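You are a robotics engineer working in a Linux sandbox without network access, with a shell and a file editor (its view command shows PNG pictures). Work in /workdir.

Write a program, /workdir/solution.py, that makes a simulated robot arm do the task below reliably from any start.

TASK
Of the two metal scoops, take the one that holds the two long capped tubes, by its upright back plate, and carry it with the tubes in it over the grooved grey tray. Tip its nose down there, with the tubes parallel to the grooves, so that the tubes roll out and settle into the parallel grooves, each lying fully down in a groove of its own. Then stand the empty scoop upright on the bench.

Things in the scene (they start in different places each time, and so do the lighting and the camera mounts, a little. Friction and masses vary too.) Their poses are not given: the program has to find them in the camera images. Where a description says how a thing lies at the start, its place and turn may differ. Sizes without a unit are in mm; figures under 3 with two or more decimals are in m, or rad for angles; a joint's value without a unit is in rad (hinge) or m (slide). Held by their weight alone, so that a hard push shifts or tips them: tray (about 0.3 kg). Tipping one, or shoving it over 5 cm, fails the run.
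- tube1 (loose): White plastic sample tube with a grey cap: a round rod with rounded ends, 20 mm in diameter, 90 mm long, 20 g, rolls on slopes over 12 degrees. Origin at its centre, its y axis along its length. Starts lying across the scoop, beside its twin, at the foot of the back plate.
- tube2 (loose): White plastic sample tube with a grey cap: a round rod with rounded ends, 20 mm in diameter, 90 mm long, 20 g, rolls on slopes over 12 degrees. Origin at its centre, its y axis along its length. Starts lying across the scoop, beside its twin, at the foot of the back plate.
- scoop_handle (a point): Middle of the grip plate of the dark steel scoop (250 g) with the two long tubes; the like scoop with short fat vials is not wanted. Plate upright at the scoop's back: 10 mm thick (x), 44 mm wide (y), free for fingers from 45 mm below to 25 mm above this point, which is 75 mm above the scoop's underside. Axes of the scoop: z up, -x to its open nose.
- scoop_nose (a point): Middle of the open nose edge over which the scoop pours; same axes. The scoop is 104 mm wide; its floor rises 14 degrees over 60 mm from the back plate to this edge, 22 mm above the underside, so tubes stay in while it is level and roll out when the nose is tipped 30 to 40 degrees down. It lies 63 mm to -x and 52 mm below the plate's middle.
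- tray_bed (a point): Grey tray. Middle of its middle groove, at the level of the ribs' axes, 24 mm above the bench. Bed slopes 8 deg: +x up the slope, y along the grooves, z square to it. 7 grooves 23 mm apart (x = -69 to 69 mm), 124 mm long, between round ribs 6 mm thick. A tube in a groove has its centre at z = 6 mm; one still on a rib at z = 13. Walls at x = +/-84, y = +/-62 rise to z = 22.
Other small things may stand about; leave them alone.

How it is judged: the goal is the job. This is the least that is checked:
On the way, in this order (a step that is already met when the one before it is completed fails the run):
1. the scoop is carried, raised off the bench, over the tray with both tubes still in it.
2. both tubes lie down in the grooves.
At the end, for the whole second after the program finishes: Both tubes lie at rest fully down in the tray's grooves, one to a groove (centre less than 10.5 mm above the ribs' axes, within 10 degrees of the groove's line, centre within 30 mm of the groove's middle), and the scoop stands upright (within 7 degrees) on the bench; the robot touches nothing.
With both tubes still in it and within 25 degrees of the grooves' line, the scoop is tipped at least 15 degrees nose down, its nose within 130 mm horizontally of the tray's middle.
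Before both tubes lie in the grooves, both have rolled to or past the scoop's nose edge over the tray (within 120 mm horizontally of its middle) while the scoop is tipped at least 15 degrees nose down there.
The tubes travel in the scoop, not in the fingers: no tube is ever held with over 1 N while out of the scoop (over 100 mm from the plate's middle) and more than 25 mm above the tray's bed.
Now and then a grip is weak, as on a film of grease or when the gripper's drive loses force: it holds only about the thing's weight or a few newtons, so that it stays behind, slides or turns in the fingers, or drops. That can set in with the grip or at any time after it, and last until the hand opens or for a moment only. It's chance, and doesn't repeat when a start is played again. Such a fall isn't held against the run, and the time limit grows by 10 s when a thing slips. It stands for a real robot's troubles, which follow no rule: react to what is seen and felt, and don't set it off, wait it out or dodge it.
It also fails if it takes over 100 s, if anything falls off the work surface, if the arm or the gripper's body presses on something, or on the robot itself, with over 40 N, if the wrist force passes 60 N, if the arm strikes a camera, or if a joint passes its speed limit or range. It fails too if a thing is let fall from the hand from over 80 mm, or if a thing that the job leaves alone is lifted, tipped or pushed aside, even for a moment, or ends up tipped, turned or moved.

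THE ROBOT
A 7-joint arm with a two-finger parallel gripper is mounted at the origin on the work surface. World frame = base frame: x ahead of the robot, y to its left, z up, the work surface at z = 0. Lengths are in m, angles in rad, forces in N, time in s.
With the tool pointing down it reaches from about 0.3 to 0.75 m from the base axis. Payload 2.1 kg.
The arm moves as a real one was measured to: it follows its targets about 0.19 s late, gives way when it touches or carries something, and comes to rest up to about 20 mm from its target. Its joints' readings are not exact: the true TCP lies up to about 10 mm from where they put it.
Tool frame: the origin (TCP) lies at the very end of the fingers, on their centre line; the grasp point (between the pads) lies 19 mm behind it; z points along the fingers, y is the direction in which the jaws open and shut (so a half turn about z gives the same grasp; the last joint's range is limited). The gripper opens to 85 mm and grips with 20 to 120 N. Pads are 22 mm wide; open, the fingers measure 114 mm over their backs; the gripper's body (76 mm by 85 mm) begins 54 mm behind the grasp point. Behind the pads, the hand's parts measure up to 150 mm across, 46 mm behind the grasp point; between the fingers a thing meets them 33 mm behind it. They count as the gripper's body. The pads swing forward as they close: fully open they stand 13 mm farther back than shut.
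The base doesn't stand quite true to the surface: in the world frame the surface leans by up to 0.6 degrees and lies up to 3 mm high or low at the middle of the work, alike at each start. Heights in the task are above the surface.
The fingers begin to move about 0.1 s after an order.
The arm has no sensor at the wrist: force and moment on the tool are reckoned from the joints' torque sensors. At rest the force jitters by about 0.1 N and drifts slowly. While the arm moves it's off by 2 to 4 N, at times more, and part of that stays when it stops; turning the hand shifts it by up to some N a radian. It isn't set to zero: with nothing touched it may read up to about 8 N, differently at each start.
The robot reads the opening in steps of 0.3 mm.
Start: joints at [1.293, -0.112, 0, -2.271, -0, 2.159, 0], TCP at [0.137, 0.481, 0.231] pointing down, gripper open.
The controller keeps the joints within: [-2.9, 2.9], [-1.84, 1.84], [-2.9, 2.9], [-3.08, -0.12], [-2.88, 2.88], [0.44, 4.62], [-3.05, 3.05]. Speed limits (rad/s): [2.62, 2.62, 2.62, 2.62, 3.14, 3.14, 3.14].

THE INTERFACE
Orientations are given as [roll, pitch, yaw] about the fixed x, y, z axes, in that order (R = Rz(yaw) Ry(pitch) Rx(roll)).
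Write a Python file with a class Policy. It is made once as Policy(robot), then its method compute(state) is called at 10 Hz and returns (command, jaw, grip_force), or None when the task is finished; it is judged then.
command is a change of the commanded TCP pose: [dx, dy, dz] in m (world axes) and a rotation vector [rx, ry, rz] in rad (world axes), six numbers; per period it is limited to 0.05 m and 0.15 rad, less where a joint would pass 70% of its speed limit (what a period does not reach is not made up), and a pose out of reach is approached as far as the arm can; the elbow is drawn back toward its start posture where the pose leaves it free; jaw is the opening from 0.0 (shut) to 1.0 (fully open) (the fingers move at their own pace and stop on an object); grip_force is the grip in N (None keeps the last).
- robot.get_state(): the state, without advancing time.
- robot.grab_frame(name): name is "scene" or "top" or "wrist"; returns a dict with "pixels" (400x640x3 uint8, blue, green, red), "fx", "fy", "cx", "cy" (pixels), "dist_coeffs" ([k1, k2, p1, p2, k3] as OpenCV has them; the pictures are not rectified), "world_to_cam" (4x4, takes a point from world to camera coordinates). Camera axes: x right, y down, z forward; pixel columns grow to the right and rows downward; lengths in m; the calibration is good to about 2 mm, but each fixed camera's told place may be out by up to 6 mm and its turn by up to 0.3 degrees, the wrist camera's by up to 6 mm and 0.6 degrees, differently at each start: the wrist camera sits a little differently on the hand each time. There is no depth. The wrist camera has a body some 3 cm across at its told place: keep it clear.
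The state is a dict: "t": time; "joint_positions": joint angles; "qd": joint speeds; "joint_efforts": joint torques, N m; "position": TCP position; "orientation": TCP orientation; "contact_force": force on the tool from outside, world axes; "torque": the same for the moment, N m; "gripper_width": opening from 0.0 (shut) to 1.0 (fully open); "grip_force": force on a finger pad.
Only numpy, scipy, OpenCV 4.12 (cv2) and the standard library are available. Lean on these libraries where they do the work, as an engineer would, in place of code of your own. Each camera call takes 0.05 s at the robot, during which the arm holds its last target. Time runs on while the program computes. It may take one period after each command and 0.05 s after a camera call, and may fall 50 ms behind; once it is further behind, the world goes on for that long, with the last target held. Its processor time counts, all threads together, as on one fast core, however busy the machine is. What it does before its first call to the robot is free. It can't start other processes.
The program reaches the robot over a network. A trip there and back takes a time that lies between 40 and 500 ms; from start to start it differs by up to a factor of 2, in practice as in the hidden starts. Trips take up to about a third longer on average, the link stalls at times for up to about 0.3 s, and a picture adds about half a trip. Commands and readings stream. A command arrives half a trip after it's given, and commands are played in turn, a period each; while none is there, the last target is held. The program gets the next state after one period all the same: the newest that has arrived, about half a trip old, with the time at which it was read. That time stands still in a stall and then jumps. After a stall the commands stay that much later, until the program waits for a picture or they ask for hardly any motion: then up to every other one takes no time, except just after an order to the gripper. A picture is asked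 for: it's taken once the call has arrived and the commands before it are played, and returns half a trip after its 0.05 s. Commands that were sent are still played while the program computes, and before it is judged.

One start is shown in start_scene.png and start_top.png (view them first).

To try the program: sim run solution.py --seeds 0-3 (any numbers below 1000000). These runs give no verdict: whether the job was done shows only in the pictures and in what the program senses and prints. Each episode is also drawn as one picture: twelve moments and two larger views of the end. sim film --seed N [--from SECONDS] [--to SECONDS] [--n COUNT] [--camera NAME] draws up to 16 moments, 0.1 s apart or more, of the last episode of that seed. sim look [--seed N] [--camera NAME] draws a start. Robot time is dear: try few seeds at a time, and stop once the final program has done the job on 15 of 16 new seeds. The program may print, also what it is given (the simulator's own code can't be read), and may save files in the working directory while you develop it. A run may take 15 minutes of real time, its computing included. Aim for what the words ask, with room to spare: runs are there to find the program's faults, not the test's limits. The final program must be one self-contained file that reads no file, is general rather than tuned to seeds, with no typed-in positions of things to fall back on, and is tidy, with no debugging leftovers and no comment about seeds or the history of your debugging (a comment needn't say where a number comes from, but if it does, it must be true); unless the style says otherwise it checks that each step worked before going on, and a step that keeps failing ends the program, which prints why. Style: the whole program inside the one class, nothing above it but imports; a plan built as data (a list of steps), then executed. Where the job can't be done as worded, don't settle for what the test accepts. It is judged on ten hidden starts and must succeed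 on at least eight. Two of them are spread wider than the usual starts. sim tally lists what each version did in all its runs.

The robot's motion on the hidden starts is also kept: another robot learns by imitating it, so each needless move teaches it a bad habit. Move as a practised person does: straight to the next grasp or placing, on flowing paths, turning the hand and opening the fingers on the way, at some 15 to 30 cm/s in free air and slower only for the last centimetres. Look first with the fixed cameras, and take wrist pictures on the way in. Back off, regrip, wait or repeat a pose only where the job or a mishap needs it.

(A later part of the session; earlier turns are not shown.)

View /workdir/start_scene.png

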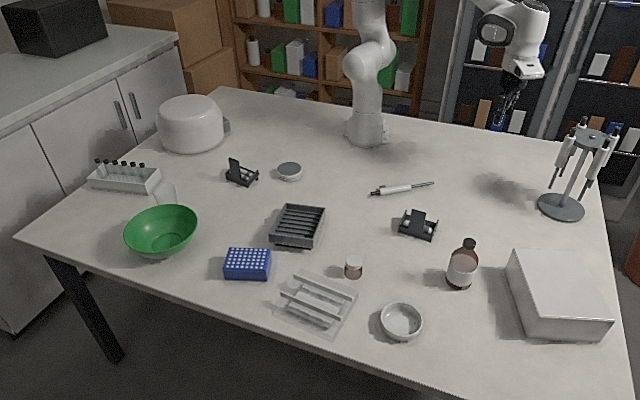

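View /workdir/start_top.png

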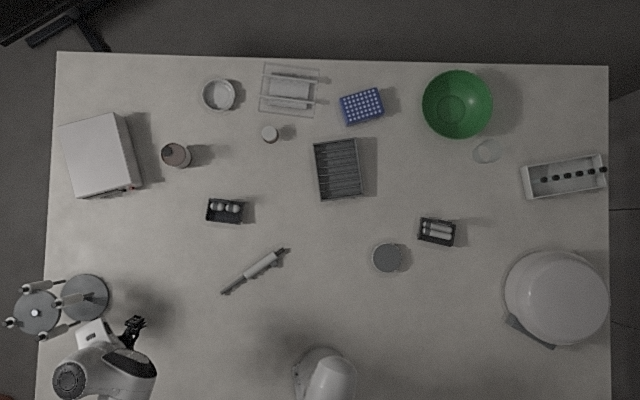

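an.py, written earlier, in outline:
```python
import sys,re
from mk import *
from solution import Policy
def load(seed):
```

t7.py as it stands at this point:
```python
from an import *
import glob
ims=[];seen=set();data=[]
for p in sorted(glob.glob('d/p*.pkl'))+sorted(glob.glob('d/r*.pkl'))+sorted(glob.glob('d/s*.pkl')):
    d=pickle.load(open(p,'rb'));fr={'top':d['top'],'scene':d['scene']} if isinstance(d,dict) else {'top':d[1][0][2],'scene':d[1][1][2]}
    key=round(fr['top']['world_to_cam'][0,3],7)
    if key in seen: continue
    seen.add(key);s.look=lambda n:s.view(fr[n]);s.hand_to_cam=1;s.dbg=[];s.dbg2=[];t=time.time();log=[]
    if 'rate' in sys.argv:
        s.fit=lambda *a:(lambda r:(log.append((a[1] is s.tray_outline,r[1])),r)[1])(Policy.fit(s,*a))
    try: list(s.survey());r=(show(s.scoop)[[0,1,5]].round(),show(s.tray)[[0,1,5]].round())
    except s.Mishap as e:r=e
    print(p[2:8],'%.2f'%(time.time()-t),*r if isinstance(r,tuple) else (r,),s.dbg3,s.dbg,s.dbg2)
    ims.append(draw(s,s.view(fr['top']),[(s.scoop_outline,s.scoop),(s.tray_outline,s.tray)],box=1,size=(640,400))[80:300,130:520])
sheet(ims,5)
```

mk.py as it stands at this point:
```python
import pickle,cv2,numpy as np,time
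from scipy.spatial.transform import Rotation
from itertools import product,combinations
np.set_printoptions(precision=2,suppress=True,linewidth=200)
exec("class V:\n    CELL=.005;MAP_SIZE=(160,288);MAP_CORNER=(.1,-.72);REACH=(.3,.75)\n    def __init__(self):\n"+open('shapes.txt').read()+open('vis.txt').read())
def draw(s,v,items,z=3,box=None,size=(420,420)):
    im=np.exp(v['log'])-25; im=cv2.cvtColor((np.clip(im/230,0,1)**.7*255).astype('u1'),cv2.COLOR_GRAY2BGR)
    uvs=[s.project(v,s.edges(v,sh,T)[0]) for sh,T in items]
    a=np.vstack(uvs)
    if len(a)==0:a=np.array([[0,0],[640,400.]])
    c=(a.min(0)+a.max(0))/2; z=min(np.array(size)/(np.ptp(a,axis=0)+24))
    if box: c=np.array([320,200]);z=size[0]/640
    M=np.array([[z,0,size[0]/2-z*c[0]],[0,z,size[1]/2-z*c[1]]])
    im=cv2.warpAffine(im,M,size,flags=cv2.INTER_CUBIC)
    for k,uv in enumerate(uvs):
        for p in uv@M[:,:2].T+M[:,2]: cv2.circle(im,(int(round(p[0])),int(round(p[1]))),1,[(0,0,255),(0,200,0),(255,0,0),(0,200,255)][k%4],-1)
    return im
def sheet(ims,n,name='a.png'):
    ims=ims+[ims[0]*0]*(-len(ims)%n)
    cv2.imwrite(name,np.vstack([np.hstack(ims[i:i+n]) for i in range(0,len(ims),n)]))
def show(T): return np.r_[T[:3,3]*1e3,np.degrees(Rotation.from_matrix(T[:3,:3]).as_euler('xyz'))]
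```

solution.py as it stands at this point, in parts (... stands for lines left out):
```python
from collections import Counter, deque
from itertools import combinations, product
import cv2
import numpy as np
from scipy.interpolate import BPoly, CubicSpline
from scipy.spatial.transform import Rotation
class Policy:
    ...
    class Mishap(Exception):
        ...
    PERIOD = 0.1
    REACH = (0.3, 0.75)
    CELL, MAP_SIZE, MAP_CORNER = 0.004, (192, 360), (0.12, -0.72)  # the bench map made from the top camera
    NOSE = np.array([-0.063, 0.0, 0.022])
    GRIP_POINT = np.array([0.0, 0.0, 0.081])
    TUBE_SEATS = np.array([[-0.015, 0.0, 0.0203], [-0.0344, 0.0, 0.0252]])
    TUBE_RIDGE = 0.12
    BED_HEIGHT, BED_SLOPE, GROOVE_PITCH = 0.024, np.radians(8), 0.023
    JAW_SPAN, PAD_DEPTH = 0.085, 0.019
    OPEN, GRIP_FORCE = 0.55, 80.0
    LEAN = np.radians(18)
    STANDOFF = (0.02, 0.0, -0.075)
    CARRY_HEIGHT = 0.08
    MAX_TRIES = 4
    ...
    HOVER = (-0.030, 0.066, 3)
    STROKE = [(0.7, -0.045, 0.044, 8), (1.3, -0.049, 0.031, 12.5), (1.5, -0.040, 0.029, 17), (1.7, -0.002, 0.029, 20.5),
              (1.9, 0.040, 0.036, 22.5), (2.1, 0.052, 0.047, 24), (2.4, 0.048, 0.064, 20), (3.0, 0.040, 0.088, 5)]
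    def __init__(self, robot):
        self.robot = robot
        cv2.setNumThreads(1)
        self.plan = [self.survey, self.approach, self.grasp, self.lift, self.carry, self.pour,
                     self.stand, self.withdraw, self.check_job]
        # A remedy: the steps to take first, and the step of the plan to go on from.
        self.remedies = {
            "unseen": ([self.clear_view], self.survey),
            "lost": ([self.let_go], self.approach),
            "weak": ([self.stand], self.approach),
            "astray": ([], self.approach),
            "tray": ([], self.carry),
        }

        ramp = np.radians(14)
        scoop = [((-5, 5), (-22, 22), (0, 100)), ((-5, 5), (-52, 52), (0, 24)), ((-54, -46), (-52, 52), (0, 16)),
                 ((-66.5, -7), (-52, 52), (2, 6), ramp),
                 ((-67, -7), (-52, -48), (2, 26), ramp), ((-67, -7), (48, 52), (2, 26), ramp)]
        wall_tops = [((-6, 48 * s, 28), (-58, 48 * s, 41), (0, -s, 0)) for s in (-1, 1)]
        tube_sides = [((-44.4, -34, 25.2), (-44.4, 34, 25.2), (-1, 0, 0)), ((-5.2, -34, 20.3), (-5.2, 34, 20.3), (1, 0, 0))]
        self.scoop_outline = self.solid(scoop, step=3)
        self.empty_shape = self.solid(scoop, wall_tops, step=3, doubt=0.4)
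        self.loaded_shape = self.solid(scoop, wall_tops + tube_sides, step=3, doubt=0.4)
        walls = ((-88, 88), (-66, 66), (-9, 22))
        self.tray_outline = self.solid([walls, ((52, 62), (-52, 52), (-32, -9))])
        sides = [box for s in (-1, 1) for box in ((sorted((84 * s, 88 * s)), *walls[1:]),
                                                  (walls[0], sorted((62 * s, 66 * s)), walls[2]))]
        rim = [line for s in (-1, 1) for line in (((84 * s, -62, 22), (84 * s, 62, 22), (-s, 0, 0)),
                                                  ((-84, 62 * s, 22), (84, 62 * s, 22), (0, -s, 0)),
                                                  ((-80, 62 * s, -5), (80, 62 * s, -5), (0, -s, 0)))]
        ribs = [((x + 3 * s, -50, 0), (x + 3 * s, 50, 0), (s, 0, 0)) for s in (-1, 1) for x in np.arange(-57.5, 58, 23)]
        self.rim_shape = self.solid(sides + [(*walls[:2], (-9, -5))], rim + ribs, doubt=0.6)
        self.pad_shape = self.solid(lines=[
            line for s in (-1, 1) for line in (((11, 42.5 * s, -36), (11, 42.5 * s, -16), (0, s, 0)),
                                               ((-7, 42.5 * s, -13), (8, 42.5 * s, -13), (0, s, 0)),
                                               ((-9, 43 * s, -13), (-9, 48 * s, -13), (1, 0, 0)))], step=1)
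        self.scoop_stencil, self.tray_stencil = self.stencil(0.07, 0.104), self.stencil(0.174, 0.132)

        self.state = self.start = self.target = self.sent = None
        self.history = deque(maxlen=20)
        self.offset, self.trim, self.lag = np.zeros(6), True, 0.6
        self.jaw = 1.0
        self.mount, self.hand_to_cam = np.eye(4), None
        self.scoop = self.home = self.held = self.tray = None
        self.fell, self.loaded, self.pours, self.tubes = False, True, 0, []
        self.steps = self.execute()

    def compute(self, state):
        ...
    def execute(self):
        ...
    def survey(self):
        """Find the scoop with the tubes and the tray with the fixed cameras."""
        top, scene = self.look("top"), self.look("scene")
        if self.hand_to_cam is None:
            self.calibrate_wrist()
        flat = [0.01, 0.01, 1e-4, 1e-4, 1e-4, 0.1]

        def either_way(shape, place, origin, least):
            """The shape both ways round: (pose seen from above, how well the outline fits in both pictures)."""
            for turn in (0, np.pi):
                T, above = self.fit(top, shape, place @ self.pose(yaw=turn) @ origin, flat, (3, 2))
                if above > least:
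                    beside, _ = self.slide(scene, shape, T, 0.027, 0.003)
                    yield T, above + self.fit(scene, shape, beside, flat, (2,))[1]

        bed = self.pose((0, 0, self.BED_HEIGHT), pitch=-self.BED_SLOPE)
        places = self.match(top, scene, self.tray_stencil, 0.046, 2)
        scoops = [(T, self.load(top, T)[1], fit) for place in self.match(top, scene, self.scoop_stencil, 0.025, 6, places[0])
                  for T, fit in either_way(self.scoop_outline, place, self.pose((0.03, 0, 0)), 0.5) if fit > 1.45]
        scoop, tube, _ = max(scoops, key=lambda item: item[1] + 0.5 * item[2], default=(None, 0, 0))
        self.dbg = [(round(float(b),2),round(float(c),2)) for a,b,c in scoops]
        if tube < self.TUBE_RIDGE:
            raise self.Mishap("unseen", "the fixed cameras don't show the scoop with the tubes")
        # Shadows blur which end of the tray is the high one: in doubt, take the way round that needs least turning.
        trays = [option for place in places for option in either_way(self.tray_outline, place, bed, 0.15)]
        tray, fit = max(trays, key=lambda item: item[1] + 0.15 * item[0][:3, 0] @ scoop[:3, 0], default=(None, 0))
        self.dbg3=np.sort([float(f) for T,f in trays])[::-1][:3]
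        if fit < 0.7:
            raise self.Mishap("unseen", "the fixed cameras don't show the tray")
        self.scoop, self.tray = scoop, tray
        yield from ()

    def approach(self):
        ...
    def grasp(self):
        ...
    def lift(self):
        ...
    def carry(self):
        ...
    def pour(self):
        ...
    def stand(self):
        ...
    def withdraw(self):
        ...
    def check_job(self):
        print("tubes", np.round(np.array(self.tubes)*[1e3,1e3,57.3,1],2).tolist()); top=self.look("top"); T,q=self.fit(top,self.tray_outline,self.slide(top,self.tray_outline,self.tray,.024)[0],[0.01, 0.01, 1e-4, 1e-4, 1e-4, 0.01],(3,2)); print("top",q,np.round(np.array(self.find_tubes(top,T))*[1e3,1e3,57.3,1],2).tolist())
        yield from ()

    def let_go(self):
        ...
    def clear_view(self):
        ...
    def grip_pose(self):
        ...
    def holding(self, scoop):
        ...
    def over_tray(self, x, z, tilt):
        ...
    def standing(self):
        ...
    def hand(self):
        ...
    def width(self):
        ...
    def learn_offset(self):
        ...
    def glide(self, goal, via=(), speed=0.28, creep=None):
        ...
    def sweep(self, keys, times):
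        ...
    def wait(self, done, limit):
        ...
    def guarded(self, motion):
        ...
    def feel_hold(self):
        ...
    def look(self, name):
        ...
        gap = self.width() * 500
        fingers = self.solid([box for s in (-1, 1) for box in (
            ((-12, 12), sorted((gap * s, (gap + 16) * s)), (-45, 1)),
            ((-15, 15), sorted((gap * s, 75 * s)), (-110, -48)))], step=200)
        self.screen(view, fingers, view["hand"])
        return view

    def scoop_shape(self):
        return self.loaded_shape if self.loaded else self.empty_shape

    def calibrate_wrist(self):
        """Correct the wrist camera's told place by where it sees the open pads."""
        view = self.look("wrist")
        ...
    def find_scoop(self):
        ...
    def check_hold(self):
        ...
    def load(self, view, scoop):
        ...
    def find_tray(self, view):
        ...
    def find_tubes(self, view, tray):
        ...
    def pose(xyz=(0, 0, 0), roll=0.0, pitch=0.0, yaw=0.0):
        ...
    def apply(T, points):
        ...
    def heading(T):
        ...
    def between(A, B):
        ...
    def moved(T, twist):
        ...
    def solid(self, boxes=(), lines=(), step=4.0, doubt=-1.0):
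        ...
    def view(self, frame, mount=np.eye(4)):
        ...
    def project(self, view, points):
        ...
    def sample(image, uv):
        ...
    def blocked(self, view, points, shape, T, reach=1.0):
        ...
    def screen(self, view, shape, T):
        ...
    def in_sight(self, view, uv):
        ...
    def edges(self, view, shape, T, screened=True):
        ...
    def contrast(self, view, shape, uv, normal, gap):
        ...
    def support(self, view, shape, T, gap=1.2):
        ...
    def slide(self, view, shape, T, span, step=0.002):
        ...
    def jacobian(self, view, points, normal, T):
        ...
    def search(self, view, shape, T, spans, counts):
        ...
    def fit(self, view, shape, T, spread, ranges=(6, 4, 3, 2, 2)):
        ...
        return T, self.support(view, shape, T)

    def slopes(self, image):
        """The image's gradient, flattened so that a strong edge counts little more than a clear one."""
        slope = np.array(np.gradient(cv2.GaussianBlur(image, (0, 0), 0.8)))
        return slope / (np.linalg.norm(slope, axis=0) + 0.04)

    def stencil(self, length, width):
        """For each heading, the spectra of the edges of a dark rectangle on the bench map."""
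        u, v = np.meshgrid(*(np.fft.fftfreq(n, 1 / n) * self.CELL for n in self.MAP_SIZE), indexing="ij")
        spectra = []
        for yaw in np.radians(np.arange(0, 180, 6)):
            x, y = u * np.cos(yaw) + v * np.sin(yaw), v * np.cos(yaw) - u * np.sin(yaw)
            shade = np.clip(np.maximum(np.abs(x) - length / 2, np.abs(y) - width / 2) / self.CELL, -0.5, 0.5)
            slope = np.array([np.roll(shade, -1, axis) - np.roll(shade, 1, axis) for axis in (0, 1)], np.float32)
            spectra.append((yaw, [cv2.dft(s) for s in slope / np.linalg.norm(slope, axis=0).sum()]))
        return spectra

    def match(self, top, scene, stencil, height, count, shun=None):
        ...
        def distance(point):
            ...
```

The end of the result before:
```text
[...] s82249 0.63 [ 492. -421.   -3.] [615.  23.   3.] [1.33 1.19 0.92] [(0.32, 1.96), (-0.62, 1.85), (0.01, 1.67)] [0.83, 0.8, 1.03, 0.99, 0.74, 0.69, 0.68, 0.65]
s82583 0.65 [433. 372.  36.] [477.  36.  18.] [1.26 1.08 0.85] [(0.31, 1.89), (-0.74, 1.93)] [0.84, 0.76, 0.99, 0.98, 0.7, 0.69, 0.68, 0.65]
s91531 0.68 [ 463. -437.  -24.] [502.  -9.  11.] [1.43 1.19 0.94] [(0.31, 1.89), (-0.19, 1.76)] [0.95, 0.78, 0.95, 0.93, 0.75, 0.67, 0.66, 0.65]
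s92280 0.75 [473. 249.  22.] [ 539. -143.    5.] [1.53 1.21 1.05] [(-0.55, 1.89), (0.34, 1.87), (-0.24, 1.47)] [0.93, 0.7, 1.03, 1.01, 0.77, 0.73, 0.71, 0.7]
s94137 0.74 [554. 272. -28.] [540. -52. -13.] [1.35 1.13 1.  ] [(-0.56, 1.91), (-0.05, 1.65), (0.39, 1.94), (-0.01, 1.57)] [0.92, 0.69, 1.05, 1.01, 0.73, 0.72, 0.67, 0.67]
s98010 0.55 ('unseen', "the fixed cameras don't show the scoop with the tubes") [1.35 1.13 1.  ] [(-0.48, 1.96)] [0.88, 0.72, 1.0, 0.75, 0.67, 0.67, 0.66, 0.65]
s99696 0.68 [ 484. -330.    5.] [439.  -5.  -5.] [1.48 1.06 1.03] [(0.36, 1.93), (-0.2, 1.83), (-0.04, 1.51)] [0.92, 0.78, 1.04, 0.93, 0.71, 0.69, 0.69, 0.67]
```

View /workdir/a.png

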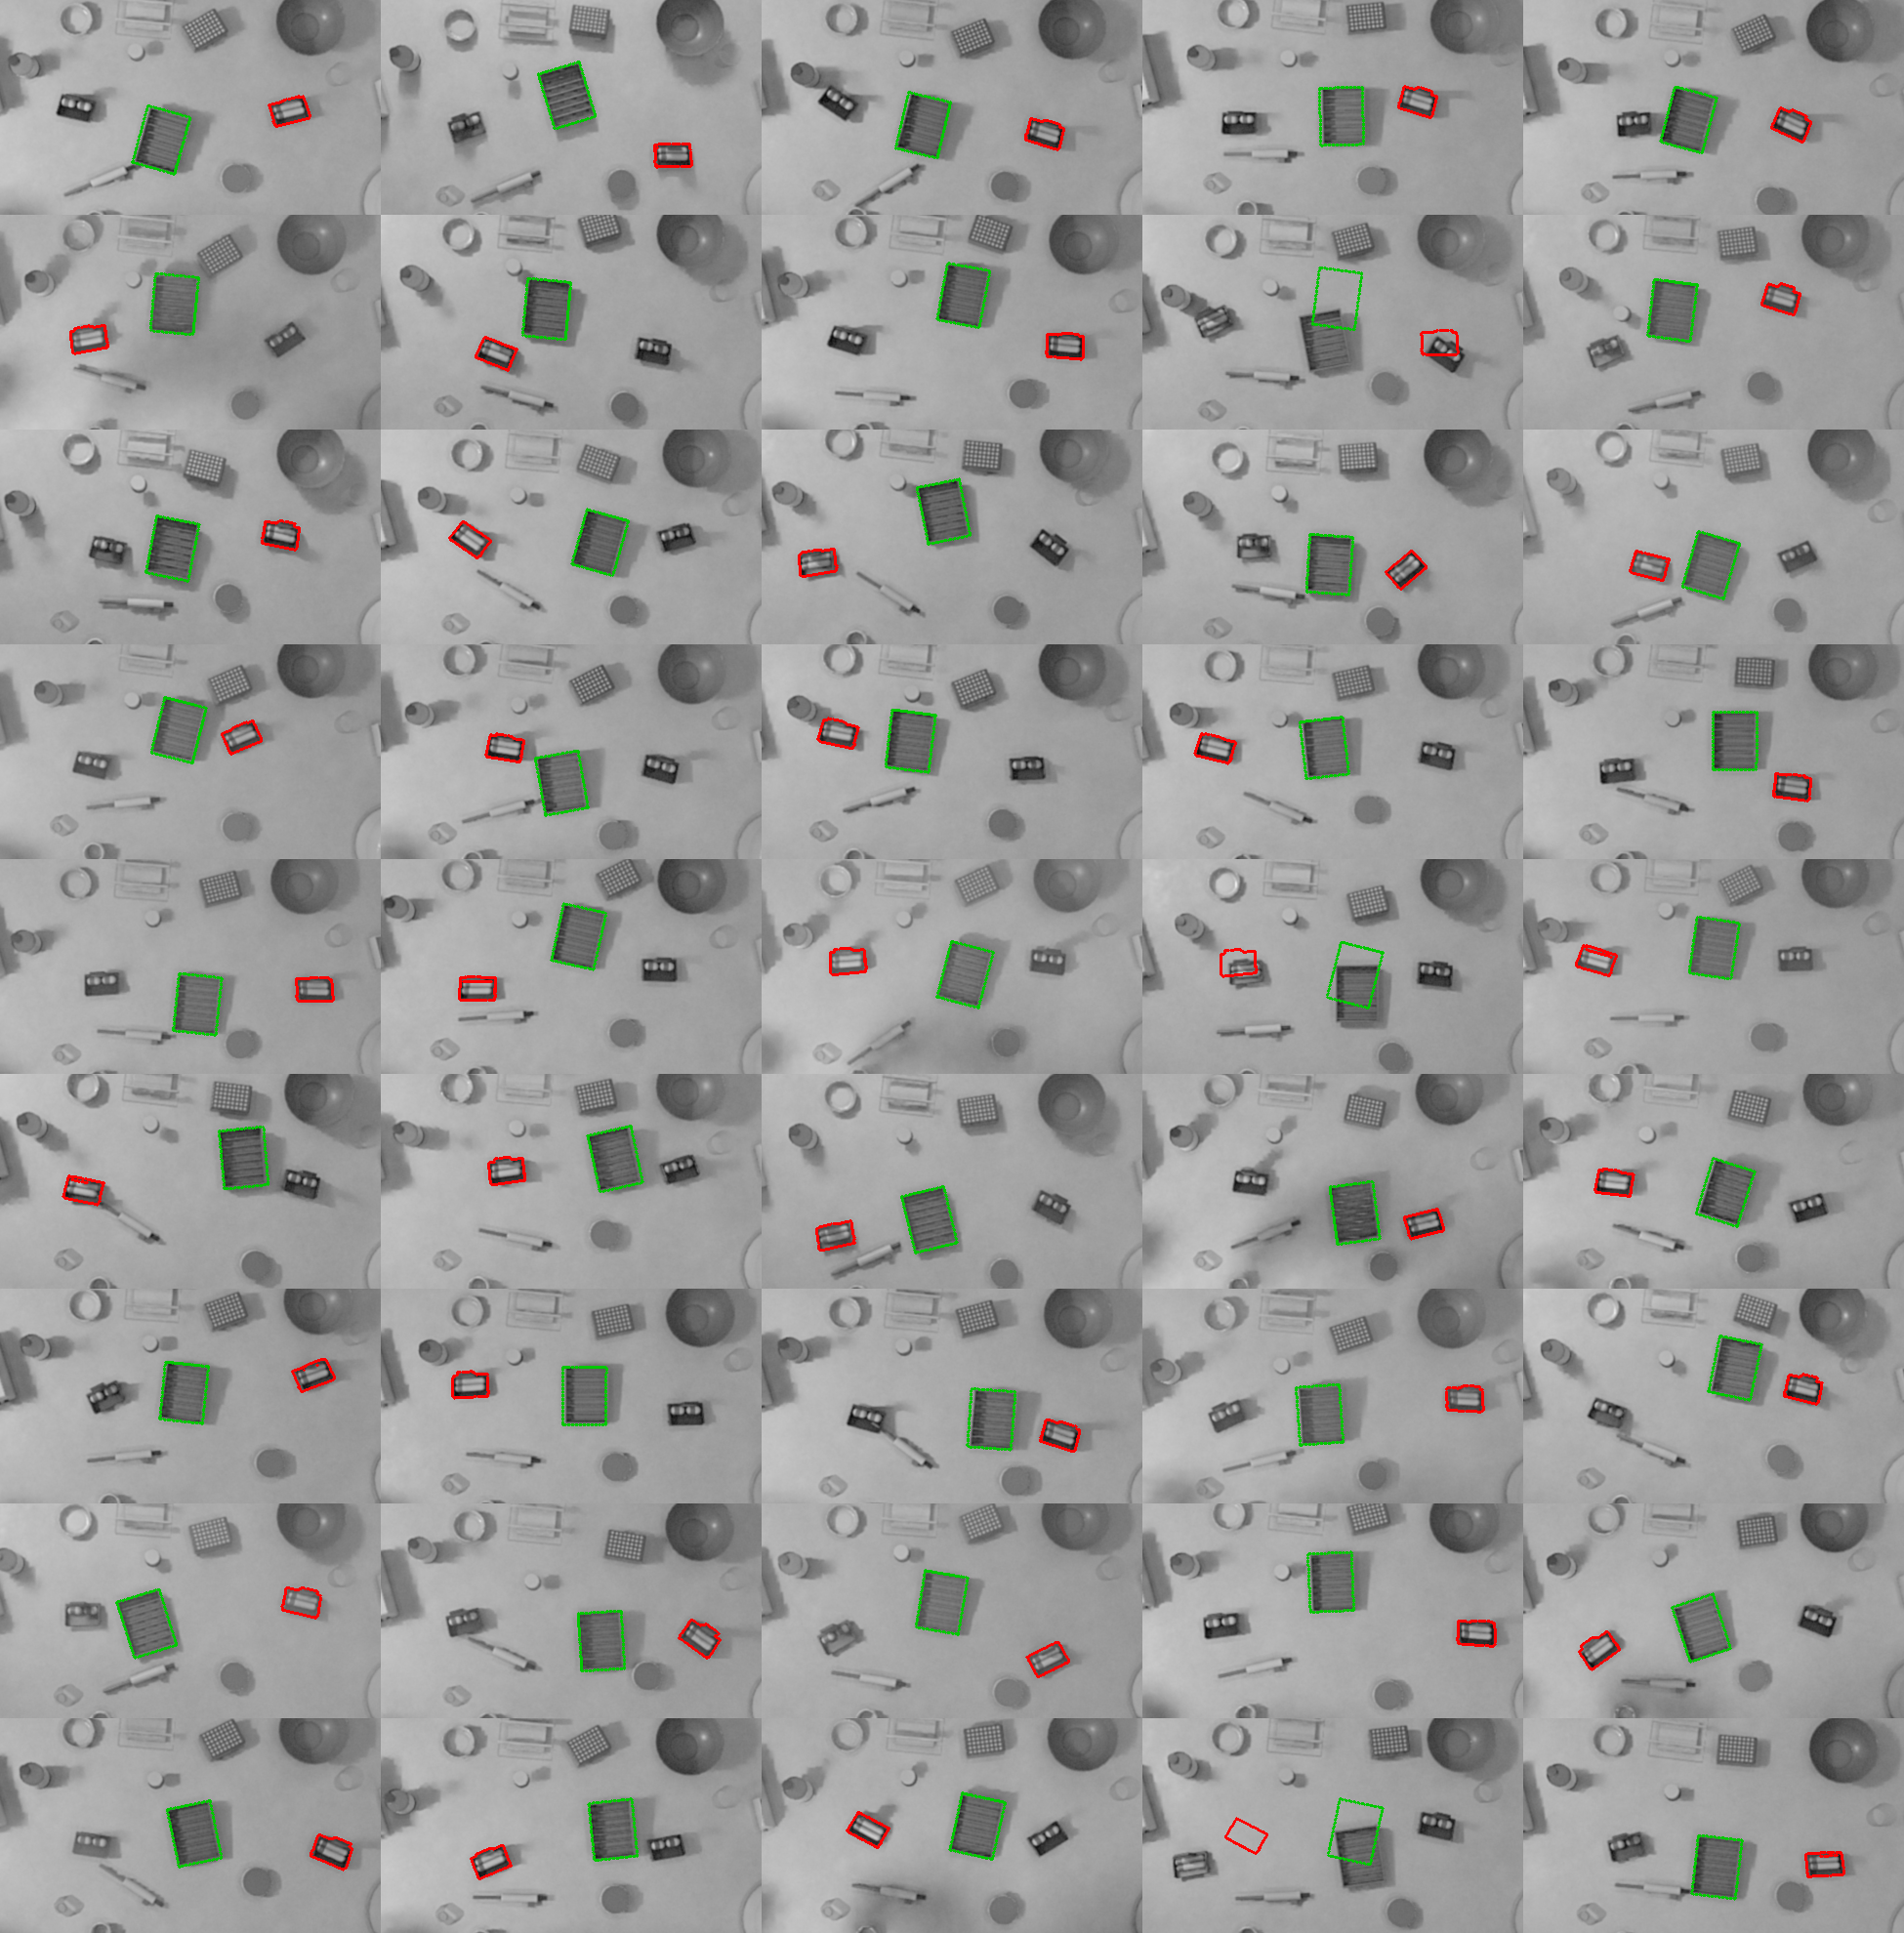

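```bash
cd /workdir; cat > t8.py <<'E'
from an import *
ims=[]
for p in ('r00922','s26566','s98010','r32049'):
    d=pickle.load(open(f'd/{p}.pkl','rb'));fr={'top':d['top'],'scene':d['scene']} if isinstance(d,dict) else {'top':d[1][0][2],'scene':d[1][1][2]}
    top,sc=s.view(fr['top']),s.view(fr['scene']);s.dbg2=[]
    pl=s.match(top,sc,s.tray_stencil,.046,1);C=s.match(top,sc,s.scoop_stencil,.025,6,pl[0]);print([show(T)[[0,1,5]].round() for T in C])
    T=[T for T in C if T[1,3]>.2][0];T=T@s.pose(yaw=np.pi*(T[0,0]<0))@s.pose((.03,0,0))
    ims+=[draw(s,v,[(s.scoop_outline,T)]) for v in (top,sc)]
sheet(ims,4)
E
python3 t8.py
```

View /workdir/a.png

```text
[array([ 448., -348.,  144.]), array([580., 372.,  12.]), array([612., 428., 138.]), array([ 352., -172.,  156.]), array([580., 340., 120.]), array([ 436., -364.,   48.])]
[array([ 512., -312.,  174.]), array([548., 276.,   6.]), array([ 252., -180.,  138.]), array([732., -84., 102.]), array([ 508., -316.,   42.]), array([540., 244., 114.])]
[array([ 556., -300.,  168.]), array([ 288., -200.,  156.]), array([444., 420., 120.]), array([ 552., -304.,   36.]), array([ 540., -348.,  156.]), array([452., 460.,  12.])]
[array([ 504., -308.,  144.]), array([ 300., -192.,  156.]), array([444., 380., 126.]), array([436., 412.,   6.]), array([ 484., -324.,   54.]), array([ 296., -184.,  102.])]
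```

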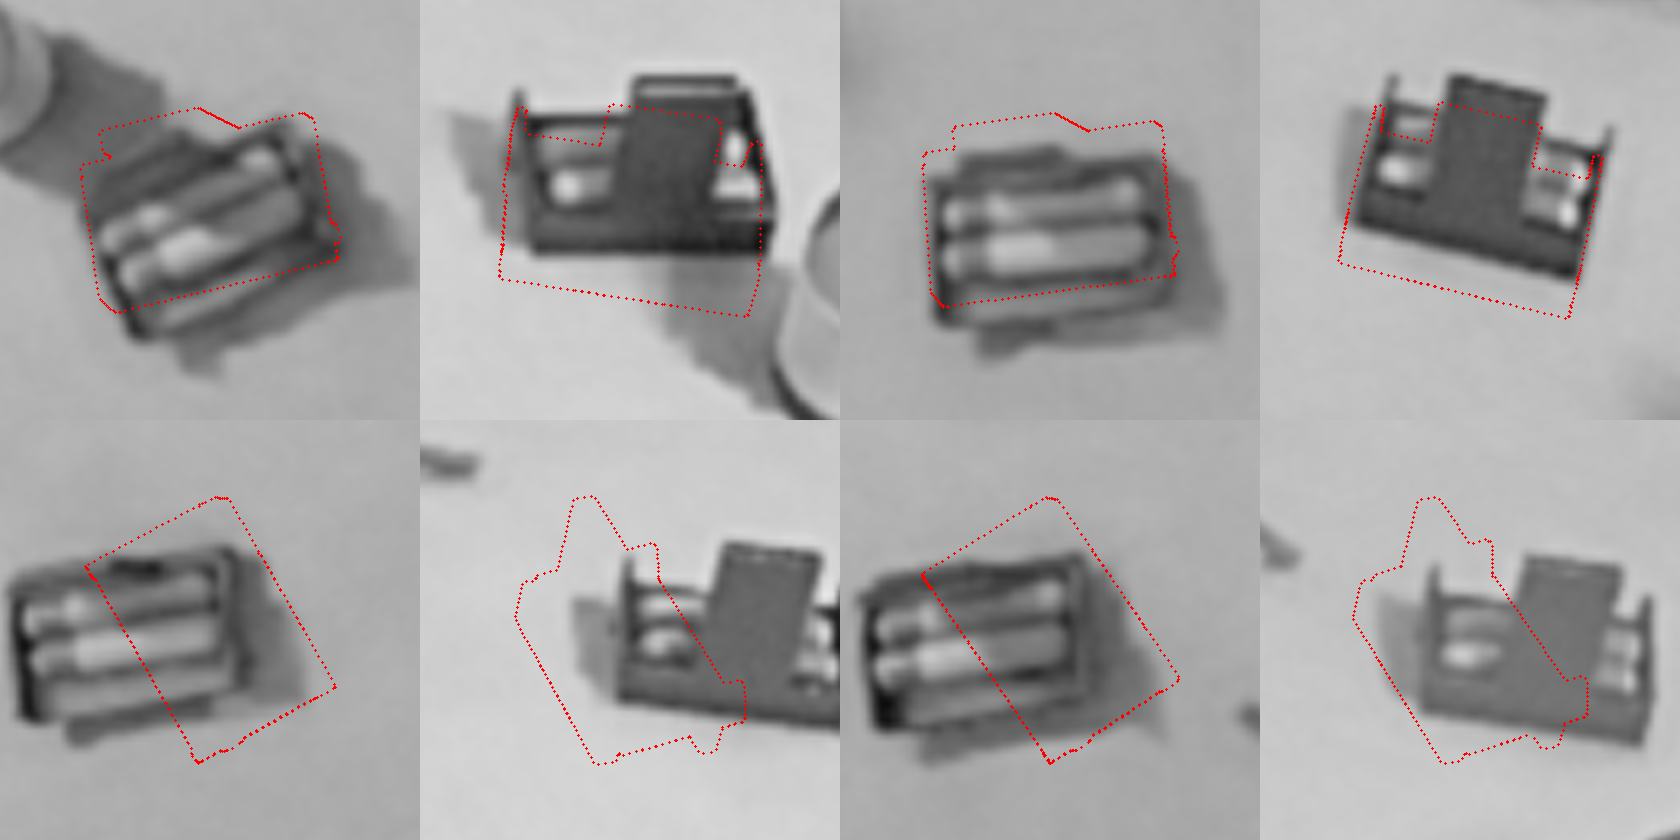

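```bash
cd /workdir; python3 - <<'E'
s=open('vis.txt').read()
a=s.index('    def stencil(')
s=s[:a].rstrip()+'\n'
open('vis.txt','w').write(s)
s=open('body.txt').read()
a=s.index('        flat = [0.01');b=s.index('        yield from ()')
s=s[:a]+'''        grid = np.stack(np.meshgrid(np.arange(0.15, 0.85, self.CELL), np.arange(-0.7, 0.7, self.CELL), [0.025],
                                    indexing="ij"), -1)[:, :, 0]
        radius = np.linalg.norm(grid[..., :2], axis=-1)
        free = (radius > self.REACH[0]) & (radius < self.REACH[1])
        maps = [self.sample(view["log"], self.project(view, grid)) for view in (top, scene)]
        dark = [np.clip(np.median(m[free]) - m, 0, 0.7) for m in maps]

        def darkest(size):
            """The place not tried yet that is darkest over a patch of this size, as both cameras see it."""
            patch = (round(size / self.CELL),) * 2
            depth = free * cv2.blur(dark[0], patch) * cv2.blur(dark[1], patch)
            place = grid.reshape(-1, 3)[depth.argmax()] * [1, 1, 0]
            free[np.linalg.norm(grid[..., :2] - place[:2], axis=-1) < 0.05 + size / 2] = False
            return place

        trays = self.tray_options(top, scene, darkest(0.13))
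        scoops = []
        for _ in range(5):
            if len(scoops) < 2:
                scoops += self.scoop_options(top, scene, darkest(0.06))
        scoop, tube = max(scoops, key=lambda item: item[1], default=(None, 0))
        if tube < self.TUBE_RIDGE:
            raise self.Mishap("unseen", "the fixed cameras don't show the scoop with the tubes")
        # Shadows blur which end of the tray is the high one: in doubt, take the way round that needs least turning.
        tray, fit = max(trays, key=lambda item: item[1] + 0.15 * item[0][:3, 0] @ scoop[:3, 0])
        self.dbg3=np.sort([float(f) for T,f in trays])[::-1][:3]
        if fit < 0.7:
            raise self.Mishap("unseen", "the fixed cameras don't show the tray")
        self.scoop, self.tray = scoop, tray
'''+s[b:]
s=s.replace('''    def scoop_shape(self)''','''    def spin(self, view, shape, place, origin, turns, span):
        """The shape tried round about a place on the bench at each turn (deg), best match first."""
        tries = (self.slide(view, shape, self.pose(place, yaw=np.radians(turn)) @ origin, span, 0.005) for turn in turns)
        return [T for T, _ in sorted(tries, key=lambda item: -item[1])]

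    def tray_options(self, top, scene, place):
        """Poses the tray may have near a place, each with how well its outline fits the two pictures (up to 2)."""
        bed, shape, options = self.pose((0, 0, self.BED_HEIGHT), pitch=-self.BED_SLOPE), self.tray_outline, []
        rough = self.spin(top, shape, place, bed, range(-90, 90, 6), 0.035)
        across = next(T for T in rough if abs(T[:3, 1] @ rough[0][:3, 1]) < 0.7)
        for T, turn in product((rough[0], across), (0, np.pi)):
            T, above = self.fit(top, shape, self.pose((*T[:2, 3], 0), yaw=self.heading(T) + turn) @ bed, self.FLAT, (3, 2))
            beside, _ = self.slide(scene, shape, T, 0.027, 0.003)
            options.append((T, above + self.fit(scene, shape, beside, self.FLAT, (2,))[1]))
        return options

    def scoop_options(self, top, scene, place):
        """The scoop near a place, if there is one, with how much its front seat looks like a long tube.

        The outline is sought in the slanting view: from above, glare on the floor can hide the nose.
        """
        rough = self.spin(scene, self.scoop_outline, place, self.pose((0.025, 0, 0)), range(0, 360, 12), 0.035)
        T, support = max((self.fit(scene, self.scoop_outline, T, self.FLAT, (3, 2, 2)) for T in rough[:2]),
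                         key=lambda item: item[1])
        self.dbg2.append((round(float(support),2),int(1e3*np.linalg.norm(self.apply(T,(-.025,0,0))-place))))
        if support < 0.78:
            return []
        T0=T
        T, _ = self.slide(top, self.loaded_shape, T, 0.026, 0.002)
        T, _ = self.fit(top, self.loaded_shape, T, self.FLAT[:5] + (0.01,), (2,))
        self.dbg.append((round(float(self.load(top, T)[1]),2),((T-T0)[:2,3]*1e3).round()))
        return [(T, self.load(top, T)[1])]

    def scoop_shape(self)''')
open('body.txt','w').write(s)
s=open('shapes.txt').read();s=s[:s.index('        self.scoop_stencil')]+'\n';open('shapes.txt','w').write(s)
s=open('head.txt').read()
import re
s=re.sub(r"    CELL, MAP_SIZE.*\n","    CELL = 0.005\n    FLAT = (0.01, 0.01, 1e-4, 1e-4, 1e-4, 0.1)  # how a thing standing on the bench may be out\n",s);open('head.txt','w').write(s)
E
sed -i 's/^exec.*//' mk.py; cat head.txt shapes.txt body.txt vis.txt > solution.py;python3 t7.py | sed 's/array//g'
```

View /workdir/a.png

```text
p0.pkl 1.11 [ 566. -307.   11.] [458.  80. -16.] [1.09 0.99 0.98] [(-0.86, ([23.,  4.])), (0.34, ([14.,  3.]))] [(0.89, 32), (0.98, 27)]
p1.pkl 1.28 [ 422. -303.   -1.] [584.  21.  16.] [1.66 1.41 0.96] [(-0.29, ([-6., 12.])), (0.33, ([-14.,   6.]))] [(0.97, 23), (0.45, 27), (0.99, 20)]
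p2.pkl 0.94 [ 506. -306.  -16.] [501.  82. -14.] [1.38 1.15 1.11] [(-0.85, ([13., -0.])), (0.33, ([  1., -10.]))] [(0.97, 22), (0.99, 33)]
p3.pkl 0.87 [ 582. -256.  -16.] [506. -20.   2.] [1.14 0.97 0.92] [(-0.7, ([ 4., -2.])), (0.33, ([-3., -6.]))] [(0.95, 5), (0.99, 33)]
p4.pkl 1.03 [ 528. -243.  -24.] [516.  88. -15.] [1.31 1.14 1.06] [(-0.42, ([10.,  3.])), (0.34, ([0., 3.]))] [(0.95, 19), (0.96, 26)]
p5.pkl 1.67 [525. 308.  12.] [611.  37.  -5.] [1.32 1.06 0.86] [(-0.27, ([-6., -4.])), (0.32, ([-1.,  0.]))] [(0.94, 14), (0.29, 34), (0.47, 38), (0.92, 23)]
p6.pkl 1.01 [474. 216. -22.] [583.  70.  -6.] [1.36 1.03 0.84] [(-0.56, ([0., 8.])), (0.42, ([8., 8.]))] [(1.0, 14), (1.0, 23)]
p7.pkl 0.97 [ 512. -334.   -6.] [634. -18. -10.] [1.23 1.12 0.86] [(-0.78, ([12., -4.])), (0.34, ([ 7., -4.]))] [(0.95, 14), (0.99, 27)]
r00922 0.94 [597. 383.  26.] [501.  22.   9.] [1.19 1.02 0.89] [(-0.67, ([ 2., -5.])), (0.3, ([16., -0.]))] [(0.94, 23), (0.98, 34)]
r02636 1.27 [ 647. -216.  -18.] [589. 132.  -8.] [1.52 1.12 0.92] [(-0.17, ([11.,  2.])), (0.27, ([8., 1.]))] [(0.38, 27), (0.94, 26), (0.99, 26)]
r07460 1.03 [ 586. -291.  -12.] [516.  51. -11.] [1.4  0.96 0.89] [(-0.51, ([-2.,  4.])), (0.37, ([-6.,  0.]))] [(0.99, 23), (0.98, 24)]
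r15088 1.33 [564. 317. -33.] [530. -77. -16.] [1.49 1.29 1.11] [(-0.43, ([-6.,  4.])), (0.33, ([0., 6.]))] [(0.99, 17), (0.4, 37), (0.99, 30)]
r32049 1.09 [466. 417.  12.] [610.  26.  12.] [1.24 1.   0.86] [(-0.71, ([-9., -4.])), (0.41, ([4., 2.]))] [(0.91, 28), (0.94, 27)]
r70222 1.05 [ 475. -199.   37.] [472.  20.  -5.] [1.28 0.89 0.87] [(-0.43, ([ -6., -11.])), (0.34, ([-10., -17.]))] [(0.97, 21), (0.95, 26)]
r70640 1.01 [473. 210. -15.] [451.  25. -16.] [1.52 1.05 1.  ] [(-0.16, ([-4., -3.])), (0.41, ([2., 2.]))] [(0.96, 18), (0.99, 21)]
r78380 1.06 [ 602. -157.   25.] [596.  35. -12.] [1.09 0.97 0.81] [(-0.44, ([ 4., -0.])), (0.34, ([-4., -5.]))] [(0.92, 18), (0.95, 30)]
r90260 1.03 [582. 186.  -8.] [453.  10.   9.] [1.28 1.05 1.05] [(-0.66, ([-7., -4.])), (0.32, ([-3.,  0.]))] [(0.99, 25), (0.94, 24)]
s00857 1.86 ('unseen', "the fixed cameras don't show the scoop with the tubes") [1.28 1.05 1.05] [(-0.45, ([ -3., -19.]))] [(1.0, 17), (0.48, 27), (0.39, 3), (0.5, 14), (0.56, 44)]
s02095 1.02 [591. 345. -14.] [561.   4.   5.] [1.34 1.05 0.92] [(-0.59, ([ 1., -7.])), (0.34, ([ 6., -4.]))] [(1.0, 26), (0.94, 31)]
s07366 1.06 [ 474. -221.   -8.] [586. -40.   0.] [1.45 1.29 0.92] [(-0.48, ([27., 17.])), (0.34, ([19., 20.]))] [(0.93, 29), (0.99, 19)]
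s18681 1.03 [ 503. -399.   -5.] [440. -29.  -7.] [1.39 1.1  1.05] [(-0.37, ([14.,  9.])), (0.33, ([4., 2.]))] [(0.97, 17), (1.0, 22)]
s19412 0.97 [493. 281.   1.] [628. -31. -12.] [1.25 1.15 0.84] [(-0.58, ([-7.,  0.])), (0.33, ([-3.,  3.]))] [(1.0, 20), (0.96, 22)]
s21030 2.01 [594. 303.   3.] [522. -65. -16.] [1.37 1.08 0.91] [(-0.36, ([ 3., -9.])), (0.3, ([ 6., -9.]))] [(1.0, 25), (0.36, 9), (0.45, 34), (0.36, 31), (0.95, 14)]
s26566 1.00 [565. 278.   4.] [456. -71.  -2.] [1.35 0.98 0.8 ] [(-0.48, ([1., 2.])), (0.37, ([10.,  0.]))] [(1.0, 20), (0.97, 25)]
s28071 1.36 [581. 367. -18.] [583.   2. -11.] [1.47 1.15 0.89] [(-0.23, ([-14.,  -9.])), (0.29, ([-5., -3.]))] [(0.99, 23), (0.49, 14), (0.94, 25)]
s30154 1.34 [522. 323.  -9.] [ 602. -162.    7.] [1.32 1.01 0.92] [(-0.39, ([ -2., -11.])), (0.4, ([  8., -11.]))] [(1.0, 27), (0.39, 35), (0.97, 37)]
s39452 1.08 [588. 207.   8.] [ 592. -132.   12.] [1.39 1.1  0.78] [(-0.44, ([-2., 17.])), (0.34, ([ 3., 20.]))] [(0.99, 5), (0.98, 19)]
s40939 1.04 [418. 362.  14.] [441.  63.  14.] [1.52 1.25 0.76] [(-0.28, ([11.,  6.])), (0.36, ([22.,  6.]))] [(0.96, 8), (0.95, 34)]
s42555 1.04 [ 427. -299.   11.] [440. -89.   7.] [1.49 1.35 0.96] [(-0.8, ([-1., -5.])), (0.35, ([-6., -8.]))] [(0.97, 20), (0.97, 29)]
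s53134 1.00 [552. 312.  -5.] [503. -42. -17.] [1.3  1.08 0.97] [(-0.54, ([ 1., 11.])), (0.35, ([ 5., 14.]))] [(0.95, 3), (0.97, 16)]
s54038 0.99 [ 607. -352.   18.] [537.  38. -10.] [1.33 1.14 1.11] [(-0.33, ([5., 5.])), (0.34, ([-2.,  1.]))] [(0.95, 23), (0.97, 24)]
s58071 1.03 [604. 333.   3.] [551. -32.   0.] [1.41 1.03 0.94] [(-0.59, ([-20., -12.])), (0.28, ([-16.,  -2.]))] [(0.99, 31), (0.96, 29)]
s58706 1.06 [ 459. -325.  -20.] [ 485. -114.   -5.] [1.35 1.12 1.03] [(-0.74, ([9., 8.])), (0.35, ([-1.,  5.]))] [(0.91, 19), (0.98, 24)]
s60835 0.99 [ 567. -425.   -5.] [502.  19.   2.] [1.25 1.13 1.01] [(-0.37, ([  2., -12.])), (0.29, ([ -6., -17.]))] [(0.94, 29), (0.99, 39)]
s64826 1.10 [ 597. -288.  -14.] [634. -74. -11.] [1.16 0.91 0.81] [(-0.14, ([13.,  5.])), (0.32, ([9., 4.]))] [(0.99, 15), (1.0, 29)]
s72949 1.63 [ 571. -346.  -15.] [494. 136.  15.] [1.3  1.12 0.84] [(-0.18, ([2., 4.])), (0.25, ([-4.,  3.]))] [(0.97, 17), (0.39, 22), (0.5, 9), (1.0, 29)]
s75361 1.03 [ 493. -391.  -36.] [465. -70.   3.] [1.49 1.21 0.86] [(-0.23, ([15.,  4.])), (0.33, ([5., 1.]))] [(0.96, 28), (0.93, 42)]
s75984 1.04 [ 393. -271.   25.] [552.  39. -11.] [1.35 1.06 1.04] [(0.33, ([-3.,  3.])), (-0.17, ([0., 5.]))] [(0.94, 20), (0.94, 20)]
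s82249 1.03 [ 492. -422.   -4.] [617.  15.   3.] [1.36 1.22 0.92] [(-0.59, ([5., 1.])), (0.31, ([-3., -0.]))] [(0.96, 8), (1.0, 24)]
s82583 1.71 [431. 373.  39.] [478.  33.  17.] [1.29 1.08 0.87] [(-0.76, ([  0., -13.])), (0.31, ([ 7., -8.]))] [(0.97, 10), (0.53, 40), (0.29, 18), (0.97, 21)]
s91531 1.03 [ 463. -437.  -25.] [502.  -9.  11.] [1.4  1.2  0.94] [(0.32, ([-6.,  8.])), (-0.17, ([ 0., 10.]))] [(0.96, 41), (0.91, 14)]
s92280 1.04 [472. 250.  23.] [ 539. -143.    5.] [1.53 1.25 1.06] [(-0.53, ([ -1., -11.])), (0.35, ([ 8., -7.]))] [(0.98, 4), (0.97, 17)]
s94137 1.35 [554. 272. -29.] [540. -46. -11.] [1.39 1.14 1.  ] [(-0.54, ([ 8., 14.])), (0.4, ([14., 16.]))] [(0.96, 15), (0.37, 16), (1.0, 32)]
s98010 1.39 [471. 461.   9.] [459. -68.   8.] [1.27 1.11 0.75] [(-0.46, ([  9., -11.])), (0.44, ([23., -8.]))] [(1.0, 14), (0.49, 17), (0.97, 44)]
s99696 1.31 [ 484. -332.    3.] [439.  -5.  -5.] [1.48 1.06 1.02] [(-0.17, ([14., -3.])), (0.36, ([12., -1.]))] [(0.97, 27), (0.44, 10), (0.99, 26)]
```

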